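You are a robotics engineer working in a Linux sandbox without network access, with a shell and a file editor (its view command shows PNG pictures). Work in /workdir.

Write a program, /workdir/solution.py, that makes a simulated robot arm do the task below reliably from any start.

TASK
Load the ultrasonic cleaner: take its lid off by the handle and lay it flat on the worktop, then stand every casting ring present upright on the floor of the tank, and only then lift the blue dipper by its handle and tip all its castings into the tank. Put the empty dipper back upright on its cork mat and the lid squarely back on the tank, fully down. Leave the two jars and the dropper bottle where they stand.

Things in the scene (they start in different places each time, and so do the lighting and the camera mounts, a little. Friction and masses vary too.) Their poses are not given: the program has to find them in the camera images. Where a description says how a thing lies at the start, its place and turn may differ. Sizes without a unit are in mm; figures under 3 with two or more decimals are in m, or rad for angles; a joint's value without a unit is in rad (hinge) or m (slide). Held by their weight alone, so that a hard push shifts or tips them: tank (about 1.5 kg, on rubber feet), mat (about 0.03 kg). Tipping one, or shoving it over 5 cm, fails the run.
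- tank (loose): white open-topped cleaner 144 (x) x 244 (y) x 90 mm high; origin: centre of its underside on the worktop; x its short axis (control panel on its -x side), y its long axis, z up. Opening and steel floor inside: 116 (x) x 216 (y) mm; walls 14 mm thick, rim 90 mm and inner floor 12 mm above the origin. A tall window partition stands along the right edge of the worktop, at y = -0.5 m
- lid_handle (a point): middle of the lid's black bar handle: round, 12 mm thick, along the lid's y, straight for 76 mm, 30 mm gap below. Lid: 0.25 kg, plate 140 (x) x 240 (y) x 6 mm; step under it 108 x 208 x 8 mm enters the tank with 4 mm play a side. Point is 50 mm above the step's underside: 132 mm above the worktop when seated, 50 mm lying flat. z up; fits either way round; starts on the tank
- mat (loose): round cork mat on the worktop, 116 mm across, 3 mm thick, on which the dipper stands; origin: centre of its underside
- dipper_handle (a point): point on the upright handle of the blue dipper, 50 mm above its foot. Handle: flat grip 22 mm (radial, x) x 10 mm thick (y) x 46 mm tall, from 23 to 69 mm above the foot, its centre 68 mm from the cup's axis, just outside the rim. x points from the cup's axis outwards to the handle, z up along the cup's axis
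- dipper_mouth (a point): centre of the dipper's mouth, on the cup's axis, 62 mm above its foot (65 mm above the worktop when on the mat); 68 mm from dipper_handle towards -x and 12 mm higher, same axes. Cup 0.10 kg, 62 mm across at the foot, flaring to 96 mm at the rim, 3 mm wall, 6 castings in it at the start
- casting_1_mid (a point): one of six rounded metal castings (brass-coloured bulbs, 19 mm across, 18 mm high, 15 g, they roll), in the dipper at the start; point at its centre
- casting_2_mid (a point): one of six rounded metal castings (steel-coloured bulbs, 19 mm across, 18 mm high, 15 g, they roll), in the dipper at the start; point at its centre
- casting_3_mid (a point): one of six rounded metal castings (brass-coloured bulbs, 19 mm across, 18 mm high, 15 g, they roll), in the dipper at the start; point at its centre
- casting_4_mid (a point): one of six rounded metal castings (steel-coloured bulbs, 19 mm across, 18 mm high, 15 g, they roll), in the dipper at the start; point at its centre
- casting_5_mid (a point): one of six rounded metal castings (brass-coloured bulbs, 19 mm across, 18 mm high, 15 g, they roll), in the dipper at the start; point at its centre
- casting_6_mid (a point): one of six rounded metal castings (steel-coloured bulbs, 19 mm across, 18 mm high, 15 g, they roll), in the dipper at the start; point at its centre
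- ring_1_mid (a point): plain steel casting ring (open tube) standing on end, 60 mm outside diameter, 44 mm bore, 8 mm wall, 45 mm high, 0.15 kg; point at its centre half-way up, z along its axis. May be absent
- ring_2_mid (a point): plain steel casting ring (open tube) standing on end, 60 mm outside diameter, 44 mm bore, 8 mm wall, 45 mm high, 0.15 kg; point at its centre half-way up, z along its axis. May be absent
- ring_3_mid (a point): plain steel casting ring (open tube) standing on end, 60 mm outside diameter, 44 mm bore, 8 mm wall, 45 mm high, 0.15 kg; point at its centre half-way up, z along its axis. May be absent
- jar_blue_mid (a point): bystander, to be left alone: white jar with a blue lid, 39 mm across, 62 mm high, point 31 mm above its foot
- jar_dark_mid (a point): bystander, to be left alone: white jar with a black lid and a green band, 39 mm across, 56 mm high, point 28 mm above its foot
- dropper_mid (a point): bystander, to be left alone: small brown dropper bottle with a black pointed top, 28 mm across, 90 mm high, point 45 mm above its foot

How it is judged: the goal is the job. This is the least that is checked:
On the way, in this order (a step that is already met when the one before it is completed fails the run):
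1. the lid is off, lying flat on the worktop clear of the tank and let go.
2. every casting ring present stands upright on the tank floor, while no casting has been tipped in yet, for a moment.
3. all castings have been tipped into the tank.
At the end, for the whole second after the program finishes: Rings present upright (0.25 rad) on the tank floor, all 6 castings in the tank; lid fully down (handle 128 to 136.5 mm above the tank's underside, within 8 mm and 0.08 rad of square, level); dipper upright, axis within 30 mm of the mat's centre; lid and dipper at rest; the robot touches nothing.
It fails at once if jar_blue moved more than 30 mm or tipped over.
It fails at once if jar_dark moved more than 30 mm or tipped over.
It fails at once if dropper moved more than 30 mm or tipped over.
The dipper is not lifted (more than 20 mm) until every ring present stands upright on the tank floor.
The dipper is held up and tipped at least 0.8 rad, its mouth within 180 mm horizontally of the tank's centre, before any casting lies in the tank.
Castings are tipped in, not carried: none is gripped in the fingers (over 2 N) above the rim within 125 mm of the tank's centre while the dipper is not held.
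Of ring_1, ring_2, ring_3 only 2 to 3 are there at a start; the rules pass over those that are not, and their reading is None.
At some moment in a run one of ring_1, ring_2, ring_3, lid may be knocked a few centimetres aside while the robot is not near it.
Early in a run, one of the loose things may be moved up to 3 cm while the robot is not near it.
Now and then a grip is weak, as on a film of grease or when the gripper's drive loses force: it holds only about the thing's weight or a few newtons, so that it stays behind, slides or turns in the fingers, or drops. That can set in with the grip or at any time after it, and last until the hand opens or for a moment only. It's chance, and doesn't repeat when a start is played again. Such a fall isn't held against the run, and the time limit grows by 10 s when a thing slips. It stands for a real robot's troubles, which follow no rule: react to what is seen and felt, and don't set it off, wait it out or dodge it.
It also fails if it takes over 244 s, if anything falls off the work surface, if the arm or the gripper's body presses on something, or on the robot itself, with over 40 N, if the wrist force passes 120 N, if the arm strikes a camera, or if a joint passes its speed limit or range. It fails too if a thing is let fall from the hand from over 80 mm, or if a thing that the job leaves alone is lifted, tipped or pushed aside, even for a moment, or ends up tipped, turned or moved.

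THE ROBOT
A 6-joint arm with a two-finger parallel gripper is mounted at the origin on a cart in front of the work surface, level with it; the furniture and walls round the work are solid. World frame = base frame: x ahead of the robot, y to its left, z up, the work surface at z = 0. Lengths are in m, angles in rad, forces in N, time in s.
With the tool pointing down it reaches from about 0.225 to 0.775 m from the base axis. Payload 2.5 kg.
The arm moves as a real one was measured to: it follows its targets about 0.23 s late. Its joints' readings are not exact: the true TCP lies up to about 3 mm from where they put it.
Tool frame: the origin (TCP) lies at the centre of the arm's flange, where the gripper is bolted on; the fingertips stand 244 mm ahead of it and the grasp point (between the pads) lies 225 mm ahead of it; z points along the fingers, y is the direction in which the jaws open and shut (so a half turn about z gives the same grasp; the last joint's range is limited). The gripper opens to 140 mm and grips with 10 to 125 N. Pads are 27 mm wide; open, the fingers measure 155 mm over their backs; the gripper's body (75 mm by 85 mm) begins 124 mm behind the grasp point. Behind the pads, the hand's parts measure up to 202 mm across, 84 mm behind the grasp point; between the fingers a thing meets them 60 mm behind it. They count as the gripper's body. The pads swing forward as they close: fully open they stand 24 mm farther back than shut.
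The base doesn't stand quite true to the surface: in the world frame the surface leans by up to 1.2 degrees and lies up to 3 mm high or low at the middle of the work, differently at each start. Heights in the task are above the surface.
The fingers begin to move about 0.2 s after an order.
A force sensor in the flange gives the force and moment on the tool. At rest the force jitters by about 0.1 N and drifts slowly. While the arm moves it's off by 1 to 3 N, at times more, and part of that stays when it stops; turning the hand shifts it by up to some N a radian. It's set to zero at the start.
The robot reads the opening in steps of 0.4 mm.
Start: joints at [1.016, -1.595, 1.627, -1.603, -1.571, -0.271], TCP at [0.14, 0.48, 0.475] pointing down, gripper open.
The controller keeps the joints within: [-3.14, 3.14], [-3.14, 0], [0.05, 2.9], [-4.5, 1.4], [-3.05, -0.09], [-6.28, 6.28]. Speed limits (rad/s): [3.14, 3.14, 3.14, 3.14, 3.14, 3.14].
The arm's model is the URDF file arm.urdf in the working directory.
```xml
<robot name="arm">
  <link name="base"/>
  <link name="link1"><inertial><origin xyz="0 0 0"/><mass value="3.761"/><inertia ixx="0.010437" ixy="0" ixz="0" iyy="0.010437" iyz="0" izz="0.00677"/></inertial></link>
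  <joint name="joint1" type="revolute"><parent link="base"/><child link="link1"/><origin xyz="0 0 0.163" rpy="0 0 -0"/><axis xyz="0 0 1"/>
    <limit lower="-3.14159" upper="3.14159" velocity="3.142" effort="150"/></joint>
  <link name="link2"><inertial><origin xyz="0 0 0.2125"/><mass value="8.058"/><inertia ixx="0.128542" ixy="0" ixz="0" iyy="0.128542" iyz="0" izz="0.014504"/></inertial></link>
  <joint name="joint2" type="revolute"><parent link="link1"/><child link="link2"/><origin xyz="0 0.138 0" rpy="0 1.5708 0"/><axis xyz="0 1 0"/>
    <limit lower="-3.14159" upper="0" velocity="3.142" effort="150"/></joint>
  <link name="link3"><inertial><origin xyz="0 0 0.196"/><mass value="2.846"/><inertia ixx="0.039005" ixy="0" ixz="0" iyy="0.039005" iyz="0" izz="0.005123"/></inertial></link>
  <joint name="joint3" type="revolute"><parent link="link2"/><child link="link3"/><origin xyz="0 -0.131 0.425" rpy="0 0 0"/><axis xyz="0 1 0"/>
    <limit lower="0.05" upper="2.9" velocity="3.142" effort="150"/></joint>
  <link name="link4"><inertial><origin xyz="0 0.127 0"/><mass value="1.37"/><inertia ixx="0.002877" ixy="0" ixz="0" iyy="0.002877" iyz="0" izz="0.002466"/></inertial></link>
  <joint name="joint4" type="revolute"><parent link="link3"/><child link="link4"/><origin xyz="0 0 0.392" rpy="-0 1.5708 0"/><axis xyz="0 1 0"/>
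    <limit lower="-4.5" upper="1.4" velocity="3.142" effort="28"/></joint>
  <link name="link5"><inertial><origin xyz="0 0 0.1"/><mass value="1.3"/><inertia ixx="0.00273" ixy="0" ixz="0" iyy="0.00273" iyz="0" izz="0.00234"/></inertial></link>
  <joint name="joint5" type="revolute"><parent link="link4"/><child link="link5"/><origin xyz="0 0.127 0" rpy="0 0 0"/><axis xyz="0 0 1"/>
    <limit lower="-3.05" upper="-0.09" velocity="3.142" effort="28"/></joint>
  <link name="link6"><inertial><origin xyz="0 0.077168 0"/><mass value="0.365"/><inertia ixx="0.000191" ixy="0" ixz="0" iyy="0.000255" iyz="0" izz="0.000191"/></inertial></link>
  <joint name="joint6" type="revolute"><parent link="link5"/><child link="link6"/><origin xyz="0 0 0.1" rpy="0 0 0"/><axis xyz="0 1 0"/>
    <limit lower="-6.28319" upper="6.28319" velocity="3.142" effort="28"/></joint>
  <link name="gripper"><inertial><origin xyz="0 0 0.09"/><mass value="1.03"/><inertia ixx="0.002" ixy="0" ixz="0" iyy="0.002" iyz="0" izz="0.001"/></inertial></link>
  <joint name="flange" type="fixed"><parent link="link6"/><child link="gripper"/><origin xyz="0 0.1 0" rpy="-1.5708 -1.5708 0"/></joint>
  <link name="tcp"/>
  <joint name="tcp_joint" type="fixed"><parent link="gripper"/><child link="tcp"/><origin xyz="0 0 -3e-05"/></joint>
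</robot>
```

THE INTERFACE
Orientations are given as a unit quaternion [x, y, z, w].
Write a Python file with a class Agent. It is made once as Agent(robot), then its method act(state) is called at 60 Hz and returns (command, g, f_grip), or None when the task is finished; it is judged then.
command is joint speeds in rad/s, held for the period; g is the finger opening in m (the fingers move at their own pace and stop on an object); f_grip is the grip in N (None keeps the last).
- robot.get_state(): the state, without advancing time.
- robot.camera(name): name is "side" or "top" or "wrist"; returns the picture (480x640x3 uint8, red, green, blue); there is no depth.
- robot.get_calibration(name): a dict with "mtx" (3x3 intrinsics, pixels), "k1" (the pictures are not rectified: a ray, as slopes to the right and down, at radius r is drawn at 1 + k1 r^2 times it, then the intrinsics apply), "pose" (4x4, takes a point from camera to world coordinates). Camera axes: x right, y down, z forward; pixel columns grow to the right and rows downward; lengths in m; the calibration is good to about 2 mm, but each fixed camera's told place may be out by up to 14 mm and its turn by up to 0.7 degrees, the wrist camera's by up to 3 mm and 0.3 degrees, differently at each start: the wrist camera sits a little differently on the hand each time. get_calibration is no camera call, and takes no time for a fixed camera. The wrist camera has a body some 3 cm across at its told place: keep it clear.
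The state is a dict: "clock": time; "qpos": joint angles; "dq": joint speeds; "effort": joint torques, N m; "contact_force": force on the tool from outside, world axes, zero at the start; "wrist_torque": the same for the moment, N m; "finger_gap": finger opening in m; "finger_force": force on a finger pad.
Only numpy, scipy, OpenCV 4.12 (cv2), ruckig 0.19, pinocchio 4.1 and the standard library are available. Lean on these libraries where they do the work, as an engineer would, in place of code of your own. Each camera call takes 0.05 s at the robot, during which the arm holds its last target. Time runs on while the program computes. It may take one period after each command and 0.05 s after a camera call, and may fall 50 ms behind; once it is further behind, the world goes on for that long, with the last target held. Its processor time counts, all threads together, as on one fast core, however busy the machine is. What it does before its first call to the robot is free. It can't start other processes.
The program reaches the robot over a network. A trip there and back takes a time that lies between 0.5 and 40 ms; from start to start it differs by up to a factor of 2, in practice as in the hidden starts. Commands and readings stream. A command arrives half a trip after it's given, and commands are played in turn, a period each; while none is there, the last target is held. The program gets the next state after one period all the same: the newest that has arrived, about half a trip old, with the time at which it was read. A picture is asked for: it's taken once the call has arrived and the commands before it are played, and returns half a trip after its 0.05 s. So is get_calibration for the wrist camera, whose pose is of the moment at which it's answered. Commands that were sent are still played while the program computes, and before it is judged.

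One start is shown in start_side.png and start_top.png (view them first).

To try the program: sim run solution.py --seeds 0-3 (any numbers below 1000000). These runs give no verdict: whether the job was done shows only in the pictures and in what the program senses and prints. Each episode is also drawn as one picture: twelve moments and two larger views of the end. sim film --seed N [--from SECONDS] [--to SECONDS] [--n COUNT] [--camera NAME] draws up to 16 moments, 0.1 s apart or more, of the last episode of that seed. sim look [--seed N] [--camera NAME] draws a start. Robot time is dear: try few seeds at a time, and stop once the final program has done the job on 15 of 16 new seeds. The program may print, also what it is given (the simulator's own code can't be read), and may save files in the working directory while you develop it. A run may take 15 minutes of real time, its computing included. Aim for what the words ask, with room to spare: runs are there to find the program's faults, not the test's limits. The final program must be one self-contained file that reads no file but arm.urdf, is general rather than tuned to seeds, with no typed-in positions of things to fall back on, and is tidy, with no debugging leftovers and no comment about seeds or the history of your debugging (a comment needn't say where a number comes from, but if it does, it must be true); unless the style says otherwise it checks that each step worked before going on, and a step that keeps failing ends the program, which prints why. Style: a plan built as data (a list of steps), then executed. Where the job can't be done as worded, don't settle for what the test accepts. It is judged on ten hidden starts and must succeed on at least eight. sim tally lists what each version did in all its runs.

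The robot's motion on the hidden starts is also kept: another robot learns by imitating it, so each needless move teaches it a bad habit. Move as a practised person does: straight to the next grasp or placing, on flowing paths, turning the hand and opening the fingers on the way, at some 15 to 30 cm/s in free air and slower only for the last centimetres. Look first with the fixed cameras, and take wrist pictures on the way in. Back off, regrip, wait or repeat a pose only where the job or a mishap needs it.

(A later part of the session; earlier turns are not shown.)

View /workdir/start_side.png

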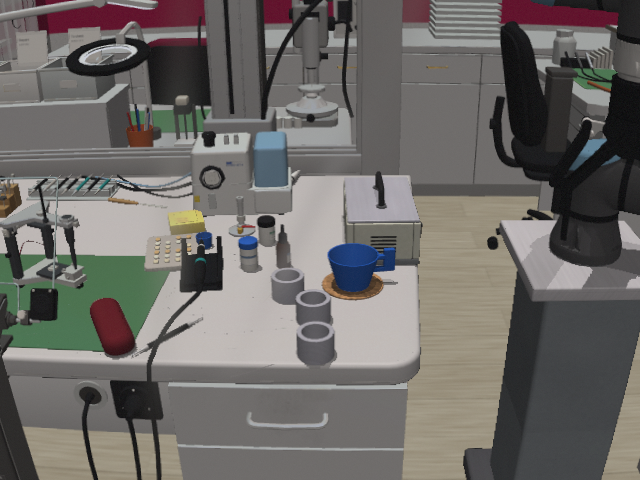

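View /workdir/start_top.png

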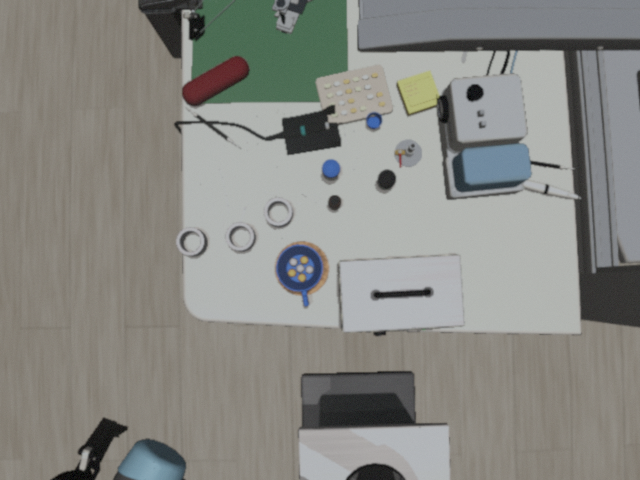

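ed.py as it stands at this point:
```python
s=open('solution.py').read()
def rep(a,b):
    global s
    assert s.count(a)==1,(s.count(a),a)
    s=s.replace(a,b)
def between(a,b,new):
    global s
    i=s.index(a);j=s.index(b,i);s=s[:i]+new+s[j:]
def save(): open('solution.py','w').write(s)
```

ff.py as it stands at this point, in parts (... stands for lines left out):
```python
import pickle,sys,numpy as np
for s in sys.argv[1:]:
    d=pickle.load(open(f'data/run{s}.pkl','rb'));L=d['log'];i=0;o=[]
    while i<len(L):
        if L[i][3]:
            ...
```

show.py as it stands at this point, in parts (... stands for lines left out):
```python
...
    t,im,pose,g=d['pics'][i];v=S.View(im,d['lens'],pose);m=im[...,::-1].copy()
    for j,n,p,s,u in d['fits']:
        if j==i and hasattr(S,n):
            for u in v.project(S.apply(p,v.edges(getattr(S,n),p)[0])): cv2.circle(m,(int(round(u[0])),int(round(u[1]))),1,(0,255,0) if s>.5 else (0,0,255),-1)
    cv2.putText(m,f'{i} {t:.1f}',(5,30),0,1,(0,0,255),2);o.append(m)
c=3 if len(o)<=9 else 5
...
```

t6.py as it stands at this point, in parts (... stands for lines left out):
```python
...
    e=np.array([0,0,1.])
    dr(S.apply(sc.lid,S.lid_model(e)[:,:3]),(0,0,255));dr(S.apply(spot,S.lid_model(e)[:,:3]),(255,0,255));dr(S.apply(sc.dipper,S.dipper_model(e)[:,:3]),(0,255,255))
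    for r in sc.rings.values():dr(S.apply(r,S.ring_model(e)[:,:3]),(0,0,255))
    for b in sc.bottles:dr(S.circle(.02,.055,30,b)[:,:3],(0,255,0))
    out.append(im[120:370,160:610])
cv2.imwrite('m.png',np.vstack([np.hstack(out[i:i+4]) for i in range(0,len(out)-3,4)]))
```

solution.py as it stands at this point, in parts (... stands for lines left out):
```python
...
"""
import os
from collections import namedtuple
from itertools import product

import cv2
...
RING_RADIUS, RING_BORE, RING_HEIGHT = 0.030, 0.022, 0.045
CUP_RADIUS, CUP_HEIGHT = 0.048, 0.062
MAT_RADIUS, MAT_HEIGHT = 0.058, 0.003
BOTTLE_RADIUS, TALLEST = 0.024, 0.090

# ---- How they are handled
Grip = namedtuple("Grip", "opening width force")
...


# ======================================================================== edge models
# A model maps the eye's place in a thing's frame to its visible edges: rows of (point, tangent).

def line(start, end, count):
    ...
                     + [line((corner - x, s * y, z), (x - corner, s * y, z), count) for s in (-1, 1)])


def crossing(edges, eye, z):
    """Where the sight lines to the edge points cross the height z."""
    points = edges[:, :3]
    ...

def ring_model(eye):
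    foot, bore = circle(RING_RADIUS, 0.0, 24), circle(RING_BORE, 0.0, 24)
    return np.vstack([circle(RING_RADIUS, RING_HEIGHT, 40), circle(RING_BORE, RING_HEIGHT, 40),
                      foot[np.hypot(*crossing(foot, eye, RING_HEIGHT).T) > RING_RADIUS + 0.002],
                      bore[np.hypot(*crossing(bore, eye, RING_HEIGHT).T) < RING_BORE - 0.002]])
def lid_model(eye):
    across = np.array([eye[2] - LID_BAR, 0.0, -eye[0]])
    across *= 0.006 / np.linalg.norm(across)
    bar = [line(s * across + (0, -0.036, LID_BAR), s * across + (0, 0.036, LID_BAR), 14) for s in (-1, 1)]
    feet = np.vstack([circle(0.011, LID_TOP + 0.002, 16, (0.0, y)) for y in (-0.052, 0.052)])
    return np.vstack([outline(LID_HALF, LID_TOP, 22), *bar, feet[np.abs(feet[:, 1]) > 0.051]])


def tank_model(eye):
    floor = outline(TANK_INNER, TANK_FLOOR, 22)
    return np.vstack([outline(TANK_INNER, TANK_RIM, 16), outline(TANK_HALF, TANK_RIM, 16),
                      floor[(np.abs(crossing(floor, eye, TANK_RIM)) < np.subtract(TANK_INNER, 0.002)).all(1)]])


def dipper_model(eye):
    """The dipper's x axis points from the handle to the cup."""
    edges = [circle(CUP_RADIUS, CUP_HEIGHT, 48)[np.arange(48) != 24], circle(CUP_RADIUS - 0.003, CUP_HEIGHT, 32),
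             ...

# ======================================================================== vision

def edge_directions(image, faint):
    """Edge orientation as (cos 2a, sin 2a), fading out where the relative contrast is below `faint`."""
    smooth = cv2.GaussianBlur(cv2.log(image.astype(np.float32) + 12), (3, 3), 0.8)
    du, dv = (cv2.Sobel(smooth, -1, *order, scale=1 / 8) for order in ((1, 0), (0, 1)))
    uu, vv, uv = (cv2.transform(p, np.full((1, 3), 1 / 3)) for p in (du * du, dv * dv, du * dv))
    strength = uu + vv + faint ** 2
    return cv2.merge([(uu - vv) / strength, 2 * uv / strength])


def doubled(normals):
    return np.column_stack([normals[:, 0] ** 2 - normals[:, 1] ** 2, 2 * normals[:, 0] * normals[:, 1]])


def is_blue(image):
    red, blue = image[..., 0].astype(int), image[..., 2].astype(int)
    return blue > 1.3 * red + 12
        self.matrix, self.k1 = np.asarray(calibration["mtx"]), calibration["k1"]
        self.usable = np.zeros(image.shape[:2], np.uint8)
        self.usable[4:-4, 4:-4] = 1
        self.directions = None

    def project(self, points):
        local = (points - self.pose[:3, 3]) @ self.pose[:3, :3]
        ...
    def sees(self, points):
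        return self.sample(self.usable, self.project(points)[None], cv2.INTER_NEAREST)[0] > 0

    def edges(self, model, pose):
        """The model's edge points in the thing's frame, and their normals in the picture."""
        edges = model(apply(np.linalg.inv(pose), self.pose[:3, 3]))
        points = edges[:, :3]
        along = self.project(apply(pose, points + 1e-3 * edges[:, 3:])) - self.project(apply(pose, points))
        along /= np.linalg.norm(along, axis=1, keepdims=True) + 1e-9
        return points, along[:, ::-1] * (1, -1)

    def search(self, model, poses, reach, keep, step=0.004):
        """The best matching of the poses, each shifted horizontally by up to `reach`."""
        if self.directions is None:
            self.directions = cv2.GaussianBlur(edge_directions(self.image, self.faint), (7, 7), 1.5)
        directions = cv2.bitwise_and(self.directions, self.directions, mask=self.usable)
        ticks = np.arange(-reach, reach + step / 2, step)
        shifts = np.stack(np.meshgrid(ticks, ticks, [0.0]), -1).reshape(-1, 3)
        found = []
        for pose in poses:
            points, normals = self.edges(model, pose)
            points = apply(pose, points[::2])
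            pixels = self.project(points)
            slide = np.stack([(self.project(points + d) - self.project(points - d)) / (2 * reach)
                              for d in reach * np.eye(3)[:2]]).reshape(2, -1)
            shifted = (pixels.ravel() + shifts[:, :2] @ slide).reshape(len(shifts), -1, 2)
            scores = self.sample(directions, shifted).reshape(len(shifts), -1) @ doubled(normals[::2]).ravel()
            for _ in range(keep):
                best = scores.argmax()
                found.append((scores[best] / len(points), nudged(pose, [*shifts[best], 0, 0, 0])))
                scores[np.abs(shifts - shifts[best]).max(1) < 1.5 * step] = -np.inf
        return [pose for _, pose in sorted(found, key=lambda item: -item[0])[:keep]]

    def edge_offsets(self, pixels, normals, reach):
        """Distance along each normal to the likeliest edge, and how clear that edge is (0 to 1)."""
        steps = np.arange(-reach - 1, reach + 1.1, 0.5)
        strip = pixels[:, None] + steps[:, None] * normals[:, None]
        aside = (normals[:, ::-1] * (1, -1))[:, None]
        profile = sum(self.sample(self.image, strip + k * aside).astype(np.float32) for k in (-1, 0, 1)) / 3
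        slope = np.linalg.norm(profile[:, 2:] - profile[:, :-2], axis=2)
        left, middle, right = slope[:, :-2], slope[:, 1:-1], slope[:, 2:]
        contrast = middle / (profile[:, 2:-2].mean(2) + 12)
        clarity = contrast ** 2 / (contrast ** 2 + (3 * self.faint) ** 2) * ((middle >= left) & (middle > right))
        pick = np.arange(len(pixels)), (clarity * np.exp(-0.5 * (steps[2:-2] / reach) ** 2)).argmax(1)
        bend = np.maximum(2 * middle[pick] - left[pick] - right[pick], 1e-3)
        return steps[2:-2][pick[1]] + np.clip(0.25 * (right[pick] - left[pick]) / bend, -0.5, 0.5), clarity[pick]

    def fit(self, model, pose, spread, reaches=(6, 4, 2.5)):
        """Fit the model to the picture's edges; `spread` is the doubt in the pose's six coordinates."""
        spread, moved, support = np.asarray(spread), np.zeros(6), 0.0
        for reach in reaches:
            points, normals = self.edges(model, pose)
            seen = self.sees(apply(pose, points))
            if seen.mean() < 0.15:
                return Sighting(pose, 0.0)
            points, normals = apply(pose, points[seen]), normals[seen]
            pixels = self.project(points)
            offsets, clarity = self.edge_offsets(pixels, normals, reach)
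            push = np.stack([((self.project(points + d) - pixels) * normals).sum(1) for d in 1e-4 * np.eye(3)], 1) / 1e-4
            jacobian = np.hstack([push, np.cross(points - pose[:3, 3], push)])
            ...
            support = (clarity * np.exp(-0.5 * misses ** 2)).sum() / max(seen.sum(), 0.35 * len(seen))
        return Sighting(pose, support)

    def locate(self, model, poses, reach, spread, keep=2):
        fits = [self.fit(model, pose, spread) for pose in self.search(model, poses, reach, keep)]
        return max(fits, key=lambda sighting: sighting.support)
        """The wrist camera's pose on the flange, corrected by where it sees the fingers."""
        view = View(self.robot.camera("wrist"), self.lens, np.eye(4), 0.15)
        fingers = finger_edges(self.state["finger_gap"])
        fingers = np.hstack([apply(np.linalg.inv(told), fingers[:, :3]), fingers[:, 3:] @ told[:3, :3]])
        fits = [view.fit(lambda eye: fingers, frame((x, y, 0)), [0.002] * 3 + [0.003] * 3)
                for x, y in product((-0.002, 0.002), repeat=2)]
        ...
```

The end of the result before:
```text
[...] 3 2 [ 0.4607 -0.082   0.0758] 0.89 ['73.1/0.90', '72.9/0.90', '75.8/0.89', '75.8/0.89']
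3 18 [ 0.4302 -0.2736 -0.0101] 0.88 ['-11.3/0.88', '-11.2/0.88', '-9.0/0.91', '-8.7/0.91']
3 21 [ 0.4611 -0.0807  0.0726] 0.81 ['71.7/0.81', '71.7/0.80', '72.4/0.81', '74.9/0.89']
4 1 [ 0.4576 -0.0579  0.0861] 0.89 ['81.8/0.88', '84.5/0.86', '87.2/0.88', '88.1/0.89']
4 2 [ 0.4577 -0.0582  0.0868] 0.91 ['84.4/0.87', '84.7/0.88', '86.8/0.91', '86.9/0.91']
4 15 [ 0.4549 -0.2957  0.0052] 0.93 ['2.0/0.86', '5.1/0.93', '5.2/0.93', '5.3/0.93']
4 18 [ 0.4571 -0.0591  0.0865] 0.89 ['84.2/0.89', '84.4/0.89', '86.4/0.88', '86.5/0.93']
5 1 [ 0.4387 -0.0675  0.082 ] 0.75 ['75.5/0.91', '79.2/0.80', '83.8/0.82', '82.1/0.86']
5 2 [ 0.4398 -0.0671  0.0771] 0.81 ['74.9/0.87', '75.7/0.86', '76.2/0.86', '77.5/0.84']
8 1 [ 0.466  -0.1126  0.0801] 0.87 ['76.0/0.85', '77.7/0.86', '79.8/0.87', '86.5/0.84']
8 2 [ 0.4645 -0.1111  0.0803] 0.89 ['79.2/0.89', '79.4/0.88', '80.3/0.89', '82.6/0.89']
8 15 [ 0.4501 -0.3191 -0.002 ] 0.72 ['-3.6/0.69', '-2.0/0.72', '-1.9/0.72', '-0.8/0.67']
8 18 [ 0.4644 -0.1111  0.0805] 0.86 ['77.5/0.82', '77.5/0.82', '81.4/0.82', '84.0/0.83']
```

```bash
cd /workdir; python show.py 1 | head -24; python - <<'E'
import pickle,numpy as np,cv2,solution as S,time
o=[]
for s,k in ((1,1),(1,2),(5,1),(5,2),(3,2),(0,2)):
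  d=pickle.load(open(f'data/run{s}.pkl','rb'))
  for i,n,p,sup,u in d['fits']:
    if i==k:
      t,im,pose,g=d['pics'][i];v=S.View(im,d['lens'],pose);U=v.project(S.apply(p,v.edges(S.lid_model,p)[0]));u0=int(U[:,0].mean())-110;v0=max(int(U[:,1].min())-20,0)
      m=cv2.resize(im[v0:v0+240,u0:u0+220,::-1],None,fx=3,fy=3,interpolation=cv2.INTER_CUBIC)
      for u in U: cv2.circle(m,(int((u[0]-u0)*3+1.5),int((u[1]-v0)*3+1.5)),1,(0,0,255),-1)
      o.append(m)
cv2.imwrite('m.png',np.vstack([np.hstack(o[:3]),np.hstack(o[3:])]))
E
```

View /workdir/m.png

```text
0.00 STEP survey the worktop
0.95 STEP lay the lid on the worktop
2.70 pic0 dipper_model [0.4879 0.2776 0.0002] yaw 0.215 lean 0.000 s 0.91
2.73 pic0 ring_model [ 0.6348  0.2564 -0.0045] yaw 0.000 lean 0.000 s 0.83
2.77 pic0 ring_model [ 0.5588  0.3783 -0.0038] yaw -0.000 lean 0.000 s 0.84
2.80 pic0 ring_model [ 0.693   0.0535 -0.0045] yaw 0.000 lean 0.000 s 0.82
3.08 pic1 lid_model [0.5486 0.0765 0.0831] yaw 0.116 lean 0.002 s 0.80
3.55 pic2 lid_model [0.5494 0.073  0.0812] yaw 0.116 lean 0.016 s 0.62
4.17 TAKE gap 0.0092 f 50.9 inhand [-0.0003  0.      0.277 ]
5.85 pic3 lid_model [ 0.4569 -0.1945  0.1139] yaw 0.120 lean 0.014 s 0.65
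7.83 TOUCH err -4.2 mm at [ 0.4349 -0.2549 -0.0009]
8.47 pic4 lid_model [ 0.4352 -0.2575  0.0021] yaw 0.114 lean 0.019 s 0.90
8.47 STEP stand ring 1 in the tank
10.03 pic5 ring_model [ 0.6886  0.0534 -0.0033] yaw 0.000 lean 0.000 s 0.85
11.18 TAKE gap 0.0575 f 45.9 inhand [-0.0001  0.      0.2663]
13.21 pic6 ring_model [0.5487 0.1373 0.1142] yaw 1.181 lean 0.027 s 0.75
13.21 pic6 tank_model [ 0.548   0.0764 -0.0001] yaw 0.102 lean 0.002 s 0.28
13.21 pic6 tank_model [0.5377 0.0677 0.0005] yaw 0.126 lean 0.001 s 0.66
14.19 pic7 ring_model [0.553  0.0294 0.1138] yaw 1.219 lean 0.027 s 0.79
14.19 pic7 tank_model [ 0.5489  0.076  -0.0004] yaw 0.117 lean 0.002 s 0.41
14.19 pic7 tank_model [ 0.5626  0.0677 -0.0026] yaw 0.115 lean 0.002 s 0.68
15.96 TOUCH err 2.6 mm at [0.5546 0.1353 0.0118]
16.71 pic8 tank_model [ 0.5646  0.0696 -0.0021] yaw 0.112 lean 0.002 s 0.42
16.71 pic8 ring_model [0.5557 0.1355 0.0108] yaw 1.221 lean 0.017 s 0.78
```

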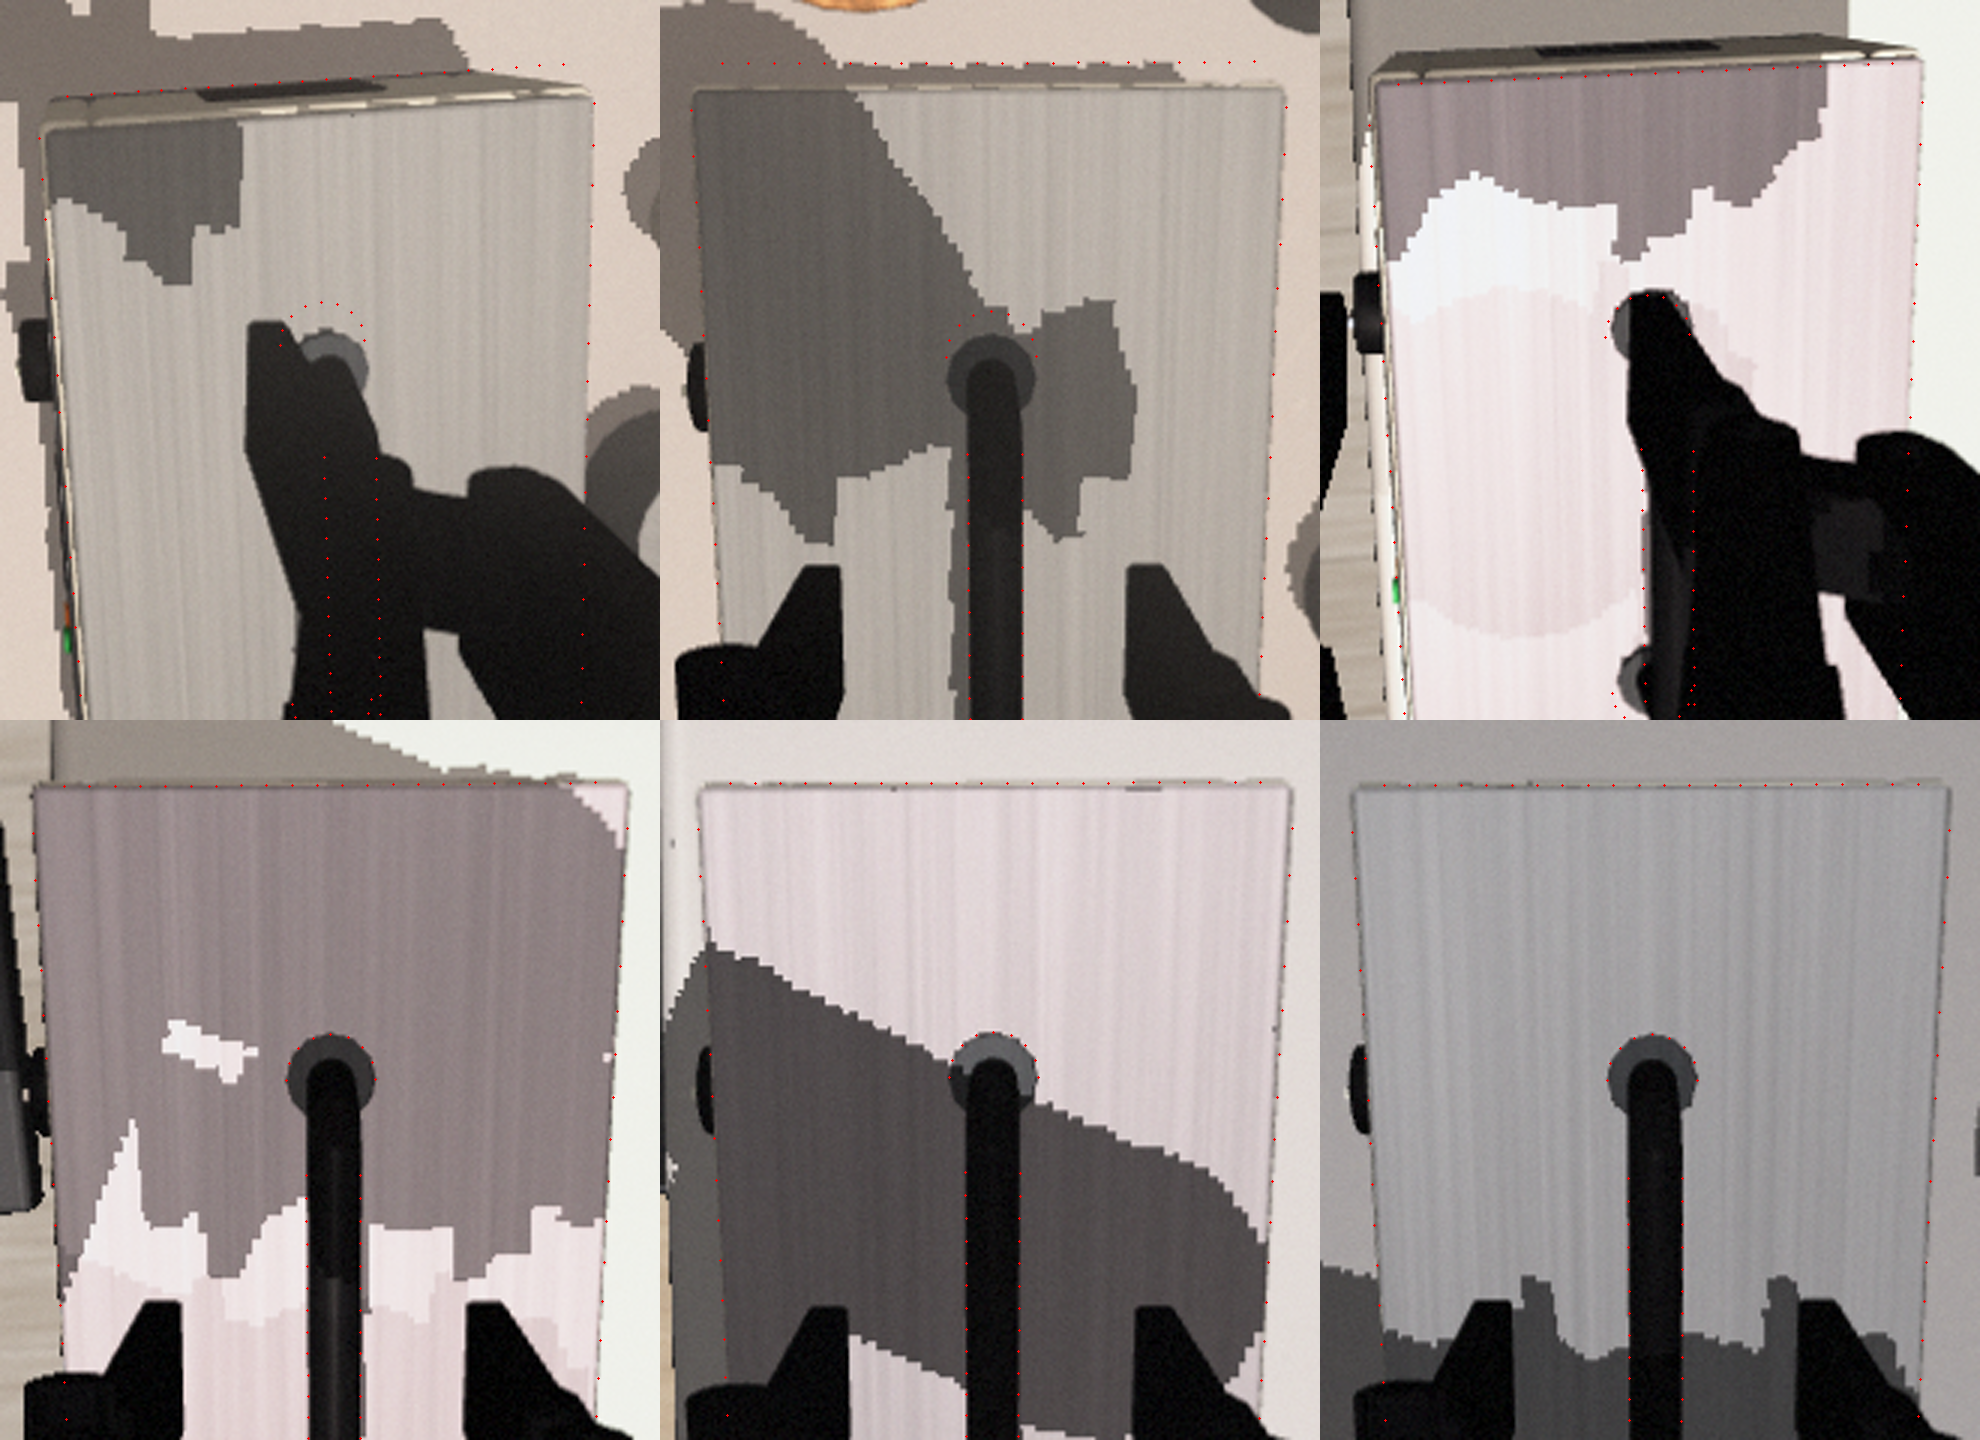

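```bash
cd /workdir; python - <<'E'
from ed import *
between("# A model maps","def crossing",'''# A model maps the eye's place in a thing's frame to its visible edges: rows of (point, tangent, shade).
# Seen from above, shade is 1 if the edge's left side (a loop's inside) is the brighter, -1 if the darker, else 0.

def line(start, end, count, shade=0):
    start, end = np.array(start, float), np.array(end, float)
    edges = np.empty((count, 7))
    edges[:, :3] = start + (np.arange(count)[:, None] + 0.5) / count * (end - start)
    edges[:, 3:6], edges[:, 6] = (end - start) / np.linalg.norm(end - start), shade
    return edges


@cache
def circle(radius, z, count, shade=0, centre=(0.0, 0.0)):
    out = direction(np.arange(count) * 2 * np.pi / count)
    return np.column_stack([centre + radius * out, np.full(count, z), -out[:, 1], out[:, 0],
                            np.zeros(count), np.full(count, shade)])


@cache
def outline(half, z, count, shade=0, corner=0.005):
    """A rectangle with `count` points on each side, short of its corners."""
    x, y = half
    return np.vstack([line((s * x, s * (corner - y), z), (s * x, s * (y - corner), z), count, shade) for s in (-1, 1)]
                     + [line((s * (x - corner), s * y, z), (s * (corner - x), s * y, z), count, shade) for s in (-1, 1)])


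''')
rep("from itertools","from functools import cache\nfrom itertools")
rep("[circle(RING_RADIUS, RING_HEIGHT, 40), circle(RING_BORE, RING_HEIGHT, 40),","[circle(RING_RADIUS - BEVEL, RING_HEIGHT, 40, 1), circle(RING_BORE + BEVEL, RING_HEIGHT, 40, -1),")
rep("BOTTLE_RADIUS, TALLEST = 0.024, 0.090","BOTTLE_RADIUS, TALLEST = 0.024, 0.090\nBEVEL = 0.0004          # a lit top face looks this much smaller than the thing")
between("    bar = [line(","def tank_model",'''    bar = [line(s * across + (0, -0.036 * s, LID_BAR), s * across + (0, 0.036 * s, LID_BAR), 14, -1) for s in (-1, 1)]
    feet = np.vstack([circle(0.011, LID_TOP + 0.002, 28, -1, (0.0, y)) for y in (-0.052, 0.052)])
    plate = outline((LID_HALF[0] - BEVEL, LID_HALF[1] - BEVEL), LID_TOP, 20, 1)
    return np.vstack([plate, *bar, feet[np.abs(feet[:, 1]) > 0.051]])


''')
between("def tank_model","def dipper_model",'''def tank_model(eye):
    floor, rim = outline(TANK_INNER, TANK_FLOOR, 22, 1), outline(TANK_INNER, TANK_RIM, 16, -1)
    return np.vstack([rim, outline(TANK_HALF, TANK_RIM, 16),
                      floor[(np.abs(crossing(floor, eye, TANK_RIM)) < np.subtract(TANK_INNER, 0.002)).all(1)]])


''')
between("def edge_directions","def is_blue",'''def edge_directions(image, faint):
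    """Per pixel, the edge normal's doubled angle (cos, sin) and the direction of brightening (u, v).

    All four fade out where the relative contrast is below `faint`.
    """
    smooth = cv2.GaussianBlur(cv2.LUT(image, np.log(np.arange(12, 268, dtype=np.float32))), (3, 3), 0.8)
    du, dv = (cv2.Sobel(smooth, -1, *order, scale=1 / 8) for order in ((1, 0), (0, 1)))
    uu, vv, uv, u, v = (cv2.transform(p, np.full((1, 3), 1 / 3)) for p in (du * du, dv * dv, du * dv, du, dv))
    strength = uu + vv + faint ** 2
    return cv2.merge([(uu - vv) / strength, 2 * uv / strength, u / np.sqrt(strength), v / np.sqrt(strength)])


''')
rep("        self.directions = None\n","")
between("    def edges(self, model","        bend =",'''    def edges(self, model, pose):
        """The model's edge points in the world, their leftward normals in the picture, and their shades."""
        edges = model((self.pose[:3, 3] - pose[:3, 3]) @ pose[:3, :3])
        points = apply(pose, edges[:, :3])
        along = self.project(points + 1e-3 * edges[:, 3:6] @ pose[:3, :3].T) - self.project(points)
        along /= np.linalg.norm(along, axis=1, keepdims=True) + 1e-9
        return points, along[:, ::-1] * (1, -1), edges[:, 6]

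    def search(self, model, poses, reach, keep, step=0.0035):
        """The best matching of the poses, each shifted horizontally by up to `reach`."""
        ticks = step * np.arange(-round(reach / step), round(reach / step) + 1)
        shifts = np.stack(np.meshgrid(ticks, ticks), -1).reshape(-1, 2).astype(np.float32)
        templates = []
        for pose in poses:
            points, normals, shades = (part[::2] for part in self.edges(model, pose))
            slide = np.stack([(self.project(points + d) - self.project(points - d)) / (2 * reach)
                              for d in reach * np.eye(3)[:2]])
            u, v = normals.T
            weights = np.column_stack([u * u - v * v, 2 * u * v, shades * u, shades * v]) / len(points)
            templates.append([part.astype(np.float32) for part in (self.project(points), slide, weights)])

        margin = 4 + reach * np.abs(templates[0][1]).sum(0).max(0)
        pixels, size = np.vstack([template[0] for template in templates]), np.array(self.usable.shape[::-1])
        low = np.clip(pixels.min(0) - margin, 0, size - 8).astype(int)
        high = np.clip(pixels.max(0) + margin, low + 8, size).astype(int)
        window = np.s_[low[1]:high[1], low[0]:high[0]]
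        directions = cv2.GaussianBlur(edge_directions(self.image[window], self.faint), (7, 7), 1.5)
        directions = cv2.bitwise_and(directions, directions, mask=self.usable[window])

        found = []
        for pose, (pixels, slide, weights) in zip(poses, templates):
            shifted = (pixels - low).astype(np.float32) + (shifts @ slide.reshape(2, -1)).reshape(len(shifts), -1, 2)
            scores = self.sample(directions, shifted, cv2.INTER_NEAREST).reshape(len(shifts), -1) @ weights.ravel()
            for _ in range(keep):
                best = scores.argmax()
                found.append((scores[best], nudged(pose, [*shifts[best], 0, 0, 0, 0])))
                scores[np.abs(shifts - shifts[best]).max(1) < 1.5 * step] = -np.inf
        return [pose for _, pose in sorted(found, key=lambda item: -item[0])[:keep]]

    def edge_offsets(self, pixels, normals, shades, reach):
        """Distance along each normal to the likeliest edge, and how clear that edge is (0 to 1)."""
        steps = np.arange(-reach - 1, reach + 1.1, 0.5)
        strip = pixels[:, None] + steps[:, None] * normals[:, None]
        aside = (normals[:, ::-1] * (1, -1))[:, None]
        profile = sum(self.sample(self.image, strip + k * aside).astype(np.float32) for k in (-1, 0, 1)) / 3
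        change, ones = profile[:, 2:] - profile[:, :-2], np.ones(3, np.float32)
        slope = np.sqrt(change ** 2 @ ones)
        left, middle, right = slope[:, :-2], slope[:, 1:-1], slope[:, 2:]
        contrast = middle / (profile[:, 2:-2] @ ones / 3 + 12)
        clarity = contrast ** 2 / (contrast ** 2 + (3 * self.faint) ** 2) * ((middle >= left) & (middle > right))
        clarity *= np.where(shades[:, None] * (change[:, 1:-1] @ ones) < 0, 0.15, 1.0)
        pick = np.arange(len(pixels)), (clarity * np.exp(-0.5 * (steps[2:-2] / reach) ** 2)).argmax(1)
''')
rep('''            points, normals = self.edges(model, pose)
            seen = self.sees(apply(pose, points))''','''            points, normals, shades = self.edges(model, pose)
            seen = self.sees(points)''')
rep("points, normals = apply(pose, points[seen]), normals[seen]","points, normals = points[seen], normals[seen]")
rep("self.edge_offsets(pixels, normals, reach)","self.edge_offsets(pixels, normals, shades[seen], reach)")
rep("fingers[:, 3:] @ told[:3, :3]])","fingers[:, 3:6] @ told[:3, :3], fingers[:, 6:]])")
rep("spread, keep=2)","spread, keep=3)")
save()
E
sed -i 's/S.apply(p,v.edges(getattr(S,n),p)\[0\])/v.edges(getattr(S,n),p)[0]/' show.py; sed -i 's/,0,40,0)/,0,40,0,0)/; s/,0,9,0)/,0,9,0,0)/; s/S.circle(.02,.055,30,b)/S.circle(.02,.055,30,0,tuple(b))/' t6.py
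cat > t9.py <<'E'
import pickle,numpy as np,cv2,solution as S,time,sys
np.set_printoptions(precision=1,suppress=True,linewidth=200)
rng=np.random.default_rng(0);name=sys.argv[1];M=getattr(S,name+'_model')
for s in sys.argv[2:]:
  d=pickle.load(open(f'data/run{s}.pkl','rb'));seen=set()
  for i,n,p,sup,u in d['fits']:
    if n==name+'_model' and i not in seen and (name!='ring' or sup>.5):
      seen.add(i);t,im,pose,g=d['pics'][i];v=S.View(im,d['lens'],pose);v.usable=u;o=[];t0=time.process_time()
      for k in range(6):
        q=S.frame(p[:3,3]+rng.uniform(-1,1,3)*[.02,.02,.004],S.heading(p)+rng.uniform(-.06,.06))
        yaws={'tank':np.linspace(-.1,.1,5),'lid':np.linspace(-.35,.35,11),'ring':[0],'dipper':np.linspace(-.3,.3,7)}[name]
        f=v.locate(M,[S.nudged(q,[0,0,0,0,0,a]) for a in yaws],.039 if name=='tank' else .056,[.01,.01,.004,.01,.01,.1] if name!='ring' else [.01,.01,.004,.002,.002,.001]);o.append(np.r_[f.pose[:3,3]*1e3,S.heading(f.pose)*100,f.support*100])
      o=np.array(o);print(s,i,np.median(o,0),'range',np.ptp(o,axis=0),'ms',round((time.process_time()-t0)/6*1e3))
  print([e.split('at')[1] for e in d['ev'] if 'TOUCH' in e])
E
OMP_NUM_THREADS=1 python t9.py tank 0 1 2 3 4 8;OMP_NUM_THREADS=1 python t9.py lid 0 1 2 3 4 5 8; OMP_NUM_THREADS=1 python t9.py ring 0 1 3
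```

```text
0 6 [510.2 -93.5  -3.8 -11.2  78.4] range [ 1.2  2.2  3.2  1.  15.3] ms 73
0 7 [510.9 -92.9   1.1 -10.8  58.4] range [ 4.  20.7  5.2  0.7 19.5] ms 99
0 9 [509.7 -93.7  -4.5 -10.8  60.4] range [1.1 0.3 0.3 0.3 4.3] ms 97
0 10 [510.  -93.   -5.4 -11.1  65.2] range [ 2.2  1.   7.3  1.3 15.9] ms 131
[' [ 0.45   -0.32   -0.0041]', ' [ 0.5178 -0.0232  0.0121]', ' [ 0.5093 -0.0933  0.0115]', ' [0.5331 0.2312 0.0049]', ' [ 0.5093 -0.0903  0.0806]']
1 6 [548.5  67.5  -2.6  11.1  71.2] range [2.1 0.9 0.9 1.  4.3] ms 75
1 7 [549.9  66.4  -2.5  11.7  65.2] range [ 2.  19.7  2.5  0.4  4.6] ms 95
1 8 [550.   67.8  -7.8  11.   73.8] range [ 0.4  0.5  4.4  0.7 12.1] ms 95
1 10 [551.   66.5  -4.5  11.   66.9] range [0.4 0.5 1.1 0.7 7.7] ms 98
1 11 [548.6  89.3  -3.1  10.9  66.6] range [ 4.3 24.1  7.4  0.4 10. ] ms 93
1 12 [549.6  67.2  -6.2  11.   76.1] range [ 1.6  0.6  2.5  0.2 18.3] ms 121
1 14 [548.8  73.5  -9.6  11.1  73.6] range [ 2.5 22.7  0.3  0.1 11.3] ms 92
1 15 [549.6  64.3  -6.6  11.2  65.3] range [1.1 4.1 6.3 0.1 9.3] ms 127
[' [ 0.4349 -0.2549 -0.0009]', ' [0.5546 0.1353 0.0118]', ' [0.5502 0.0666 0.0108]', ' [ 0.5582 -0.0029  0.0108]', ' [0.4858 0.2733 0.001 ]', ' [0.5493 0.0652 0.0803]']
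2 6 [ 512.5 -183.2   -7.2   -9.4   74.3] range [0.9 2.8 4.9 1.  4.8] ms 73
2 7 [ 511.3 -183.6   -7.1   -9.    69.6] range [ 4.9 20.1  3.2  0.9  6. ] ms 99
[' [ 0.4351 -0.3894 -0.    ]']
3 6 [461.8 -82.8  -9.6  -2.5  80.5] range [0.1 0.7 1.5 0.1 1.1] ms 69
3 7 [460.8 -81.4  -4.1  -2.5  52.4] range [ 1.7  1.5  8.7  2.  13.2] ms 88
3 9 [461.4 -83.3  -9.8  -2.4  66.7] range [0.3 1.1 1.2 1.1 9.6] ms 95
3 10 [462.2 -82.5 -11.6  -2.3  71.1] range [ 2.   1.4  8.1  0.5 12.9] ms 120
3 12 [460.1 -84.4  -6.8  -1.9  64.6] range [0.6 1.3 3.6 0.6 2.8] ms 90
3 13 [461.7 -84.7 -13.6  -2.6  61.2] range [ 0.4  1.   2.2  0.7 10.6] ms 120
[' [ 0.4451 -0.315  -0.0093]', ' [ 0.4616 -0.0121  0.0048]', ' [ 0.4605 -0.0825  0.0049]', ' [ 0.4586 -0.1496  0.0059]', ' [ 0.4514  0.2147 -0.0024]', ' [ 0.4603 -0.0805  0.0747]']
4 6 [456.1 -56.1   6.9  -8.9  68. ] range [ 1.5  5.9 10.5  1.1  3.5] ms 71
4 7 [457.2 -55.9   1.6 -10.8  50.4] range [1.9 2.5 5.2 3.1 5.9] ms 90
4 9 [457.5 -60.5   1.2  -9.1  70.8] range [2.1 1.9 3.1 0.8 6.4] ms 90
4 10 [456.2 -59.9   0.   -9.2  67.7] range [ 2.5  0.9  3.1  1.  16.1] ms 106
[' [ 0.4549 -0.295   0.004 ]', ' [0.4645 0.0099 0.0148]', ' [ 0.4565 -0.06    0.0159]', ' [0.4803 0.2739 0.0043]', ' [ 0.4578 -0.0584  0.0852]']
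8 6 [ 463.5 -110.     0.4    7.7   73.2] range [5.1 3.3 4.9 3.1 9.8] ms 68
8 7 [463.2 -99.6  -4.    7.3  54.7] range [ 5.9 18.7  6.3  5.1 10.4] ms 91
8 9 [ 463.9 -112.    -2.8    7.4   65. ] range [1.8 1.7 1.9 1.2 9.7] ms 97
8 10 [ 463.9 -111.    -2.7    7.6   66.9] range [ 2.   1.3  3.2  1.  17.2] ms 120
[' [ 0.4449 -0.3599 -0.0015]', ' [ 0.4605 -0.0448  0.0126]', ' [ 0.4657 -0.1164  0.0119]', ' [0.445  0.3091 0.0013]', ' [ 0.4647 -0.1111  0.0806]']
0 1 [510.8 -91.4  85.2  -9.8  69. ] range [ 1.1  3.5  5.9  1.8 15.5] ms 106
0 2 [510.4 -93.5  79.3 -10.7  80.4] range [0.1 0.1 0.5 0.  1.6] ms 123
0 3 [ 466.  -261.2  186.3 -126.8   80.9] range [55.2 17.4  1.1  0.8 30.3] ms 143
0 4 [ 449.1 -320.    -5.6 -167.2   80.4] range [0.  0.  0.2 0.  2. ] ms 132
0 15 [ 449.6 -320.8   -6.2 -167.1   78.5] range [0.1 0.1 0.6 0.1 0.6] ms 103
0 16 [ 448.8 -320.1   -5.5 -167.2   80.6] range [0.  0.  0.2 0.  1.4] ms 106
0 17 [ 491.8 -146.8  112.5  -44.8   82. ] range [0.  0.2 1.6 0.2 7.3] ms 140
0 18 [509.5 -90.1  80.9 -11.8  82.8] range [ 1.5 10.9  1.9  0.2 27.3] ms 132
[' [ 0.45   -0.32   -0.0041]', ' [ 0.5178 -0.0232  0.0121]', ' [ 0.5093 -0.0933  0.0115]', ' [0.5331 0.2312 0.0049]', ' [ 0.5093 -0.0903  0.0806]']
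1 1 [548.9  71.2  85.3  11.8  77.1] range [0.2 0.5 5.6 0.1 4.4] ms 98
1 2 [550.2  67.2  79.3  11.8  76.2] range [0.  0.  0.2 0.1 2.5] ms 120
1 3 [ 457.3 -196.9  113.3   12.    71.9] range [0.4 0.3 2.2 0.2 4.5] ms 140
1 4 [ 435.5 -257.9    2.    11.4   71.5] range [0.2 0.2 1.8 0.1 2. ] ms 130
1 20 [ 436.4 -261.4   -0.8   12.1   79.9] range [0.2 0.2 1.3 0.3 1.7] ms 90
1 21 [ 435.1 -258.3   -1.8   11.6   73.9] range [0.  0.1 0.6 0.  1. ] ms 110
1 22 [525.4  -1.8 107.9  11.4  76.5] range [0.  0.  0.2 0.  1.5] ms 139
1 23 [550.1  64.3  81.3  10.9  70.7] range [0.8 3.4 5.5 0.5 6.2] ms 132
[' [ 0.4349 -0.2549 -0.0009]', ' [0.5546 0.1353 0.0118]', ' [0.5502 0.0666 0.0108]', ' [ 0.5582 -0.0029  0.0108]', ' [0.4858 0.2733 0.001 ]', ' [0.5493 0.0652 0.0803]']
2 1 [ 514.1 -181.6   80.2   -9.8   61.4] range [0.1 0.3 3.3 0.3 3. ] ms 94
2 2 [ 512.5 -184.3   74.2   -8.9   70.6] range [0.  0.1 0.4 0.  0.7] ms 113
2 3 [ 456.5 -337.6  113.5 -132.1   83.8] range [0.1 0.1 1.  0.1 3.9] ms 134
2 4 [ 435.1 -384.1  -10.8 -163.3   81.4] range [0.  0.  0.1 0.  1.7] ms 117
[' [ 0.4351 -0.3894 -0.    ]']
3 1 [460.7 -82.1  76.8  -1.4  67. ] range [ 0.8  2.6  3.1  0.6 11.4] ms 100
3 2 [460.5 -82.5  72.7  -2.4  76. ] range [0.  0.  0.2 0.  0.5] ms 119
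3 3 [ 449.2 -257.   109.2 -125.4   81.2] range [0.  0.  0.3 0.  2. ] ms 149
3 4 [ 445.4 -314.4  -10.7 -159.3   77.7] range [0.  0.  0.1 0.  0.3] ms 121
3 18 [ 430.  -273.6  -10.9 -160.8   74.6] range [0.  0.1 0.2 0.1 0.8] ms 107
3 19 [ 429.5 -273.1  -11.  -160.6   82.2] range [0.  0.  0.1 0.  0.3] ms 103
3 20 [ 450.6 -133.2  109.3  -39.9   74.3] range [0.3 0.4 2.6 0.3 2.8] ms 140
3 21 [461.1 -81.7  74.   -2.4  76.6] range [0.2 0.2 1.2 0.2 2.6] ms 131
[' [ 0.4451 -0.315  -0.0093]', ' [ 0.4616 -0.0121  0.0048]', ' [ 0.4605 -0.0825  0.0049]', ' [ 0.4586 -0.1496  0.0059]', ' [ 0.4514  0.2147 -0.0024]', ' [ 0.4603 -0.0805  0.0747]']
4 1 [457.2 -58.   86.8  -8.9  72.5] range [ 2.   2.9  2.2  1.9 10.5] ms 105
4 2 [457.8 -58.9  83.6  -9.   78.8] range [0.  0.  0.2 0.  0.7] ms 113
4 3 [ 455.4 -236.7  114.9 -134.1   84.4] range [0.2 0.1 1.3 0.1 1.1] ms 135
4 4 [ 454.5 -296.     3.1 -167.    84.3] range [0.1 0.1 0.7 0.1 1.7] ms 126
4 15 [ 454.7 -296.9    1.4 -166.8   83.9] range [0.  0.  0.2 0.  1.2] ms 103
4 16 [ 453.9 -295.9    1.8 -167.    85.5] range [0.  0.  0.1 0.  1.5] ms 101
4 17 [ 457.1 -115.5  114.3  -41.8   78.1] range [0.1 0.1 0.4 0.1 2.1] ms 140
4 18 [457.  -58.3  84.1  -9.1  83.8] range [0.1 0.1 1.  0.  1. ] ms 129
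[' [ 0.4549 -0.295   0.004 ]', ' [0.4645 0.0099 0.0148]', ' [ 0.4565 -0.06    0.0159]', ' [0.4803 0.2739 0.0043]', ' [ 0.4578 -0.0584  0.0852]']
5 1 [439.7 -64.3  79.4  -4.2  76.2] range [1.4 0.4 5.4 0.8 6.6] ms 97
5 2 [439.6 -67.2  75.6  -4.3  78.4] range [0.  0.  0.2 0.  0.6] ms 119
5 3 [ 450.9 -240.5  112.8 -127.2   87.2] range [ 6.   1.7  0.7  0.2 38.3] ms 145
5 4 [ 453.7 -299.4  -11.5 -161.5   87.4] range [0.  0.  0.1 0.  0.3] ms 124
[' [ 0.455  -0.3001 -0.0105]']
8 1 [ 465.3 -110.5   79.2    7.8   74.5] range [0.4 3.8 1.2 0.1 9. ] ms 94
8 2 [ 464.  -110.8   79.7    8.    87.3] range [0.  0.  0.1 0.  0.7] ms 117
8 3 [ 450.3 -305.   111.3 -142.1   84.8] range [0.  0.1 0.4 0.1 2.3] ms 140
8 4 [ 445.1 -360.6   -1.  -175.    85.4] range [ 5.3  1.3  3.6  0.3 28.6] ms 128
8 15 [ 450.6 -317.9   -2.9 -157.4   65.1] range [0.1 0.1 0.3 0.1 0.9] ms 99
8 16 [ 450.3 -316.3   -2.8 -157.4   90.1] range [0.  0.  0.1 0.1 0.9] ms 101
8 17 [ 460.5 -165.1  112.8  -30.4   85.7] range [0.2 0.2 1.8 0.2 3.2] ms 138
8 18 [ 464.6 -110.9   80.6    7.8   84.6] range [0.  0.1 0.4 0.  2.6] ms 128
[' [ 0.4449 -0.3599 -0.0015]', ' [ 0.4605 -0.0448  0.0126]', ' [ 0.4657 -0.1164  0.0119]', ' [0.445  0.3091 0.0013]', ' [ 0.4647 -0.1111  0.0806]']
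0 5 [673.9 163.2  -1.1  -2.4  79.6] range [0.1 0.  0.9 8.7 1.4] ms 47
0 6 [523.    9.1 119.7 -33.5  36.3] range [27.3 10.2  7.1  8.   7.9] ms 65
0 7 [517.8 -23.5  10.1 -34.6  75.6] range [ 0.   0.1  0.6 10.7  1.7] ms 49
0 8 [554.3 377.6   0.7   4.3  88.6] range [0.  0.  0.4 6.5 0.5] ms 43
0 9 [511.1 -67.9 122.7   1.9  35.5] range [  9.8 112.9   5.6  10.8  18. ] ms 64
0 10 [509.4 -93.7   9.6  -1.4  77.4] range [0.  0.1 0.6 5.  1.8] ms 50
[' [ 0.45   -0.32   -0.0041]', ' [ 0.5178 -0.0232  0.0121]', ' [ 0.5093 -0.0933  0.0115]', ' [0.5331 0.2312 0.0049]', ' [ 0.5093 -0.0903  0.0806]']
1 0 [636.1 256.4  -6.9   3.2  71.2] range [ 0.7  0.1  1.2 11.   1. ] ms 31
1 5 [688.6  53.9  -8.6   3.4  82.5] range [0.  0.1 1.2 5.6 1.6] ms 47
1 6 [563.8 168.2 117.1 116.8  33.1] range [25.3  4.7 10.   6.2  4.7] ms 62
1 7 [551.   44.4 114.  122.1  33.9] range [19.5 82.3  7.4 11.  10.5] ms 63
1 8 [556.3 135.6   9.1 121.5  63.1] range [0.1 0.1 0.3 8.3 1.2] ms 48
1 9 [633.4 255.7  -5.5   3.7  70.3] range [ 0.3  0.1  1.  10.4  1.8] ms 44
1 10 [580.3  32.9 115.7 -14.9  30.5] range [14.3  8.6  9.2  9.   5.7] ms 63
1 11 [541.7 -32.5 113.2 -18.2  29. ] range [28.6 72.   5.1  9.6 17. ] ms 62
1 12 [551.1  66.7   9.3 -18.2  61. ] range [ 4.7 69.4  1.6  5.9 25.2] ms 48
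1 13 [558.2 377.6  -6.6  -2.1  83.4] range [0.  0.  0.4 6.8 1. ] ms 38
1 14 [550.8  70.5 112.4  16.1  28.7] range [12.5 53.1 13.2  9.9 18.8] ms 64
1 15 [559.   -2.9  11.1  19.4  76.5] range [ 8.7 69.9  1.6  8.   5.7] ms 48
[' [ 0.4349 -0.2549 -0.0009]', ' [0.5546 0.1353 0.0118]', ' [0.5502 0.0666 0.0108]', ' [ 0.5582 -0.0029  0.0108]', ' [0.4858 0.2733 0.001 ]', ' [0.5493 0.0652 0.0803]']
3 0 [577.9 263.9  -5.3   1.4  60.1] range [2.3 0.1 3.8 4.4 3.9] ms 27
3 5 [669.2 167.3  -7.4  -0.5  77.2] range [0.1 0.  0.4 9.6 1.8] ms 43
3 6 [486.9  19.5 112.6  -1.6  32.4] range [10.8  4.1  6.1  7.   4.7] ms 57
3 7 [460.9 -12.1   3.6  -1.   51.9] range [ 0.1  0.2  0.5 11.5  2.6] ms 44
3 8 [577.4 265.   -7.9   2.   79.6] range [0.1 0.1 1.5 7.  1.8] ms 44
3 9 [461.5 -52.5 110.4  48.   27. ] range [ 27.  105.6  11.6   5.   14.4] ms 58
3 10 [459.9 -82.7   3.1  51.8  54. ] range [ 0.4 71.3  1.   5.8 18.7] ms 46
3 11 [597.2 378.4  -6.8   1.9  77.4] range [0.1 0.1 1.  4.5 2.3] ms 37
3 12 [ 460.3 -195.6  102.1    1.    20. ] range [ 19.4 121.    8.2   9.    7. ] ms 57
3 13 [ 458.3 -150.1    2.9   -0.5   58.2] range [0.  0.1 0.4 7.7 1.5] ms 44
[' [ 0.4451 -0.315  -0.0093]', ' [ 0.4616 -0.0121  0.0048]', ' [ 0.4605 -0.0825  0.0049]', ' [ 0.4586 -0.1496  0.0059]', ' [ 0.4514  0.2147 -0.0024]', ' [ 0.4603 -0.0805  0.0747]']
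```

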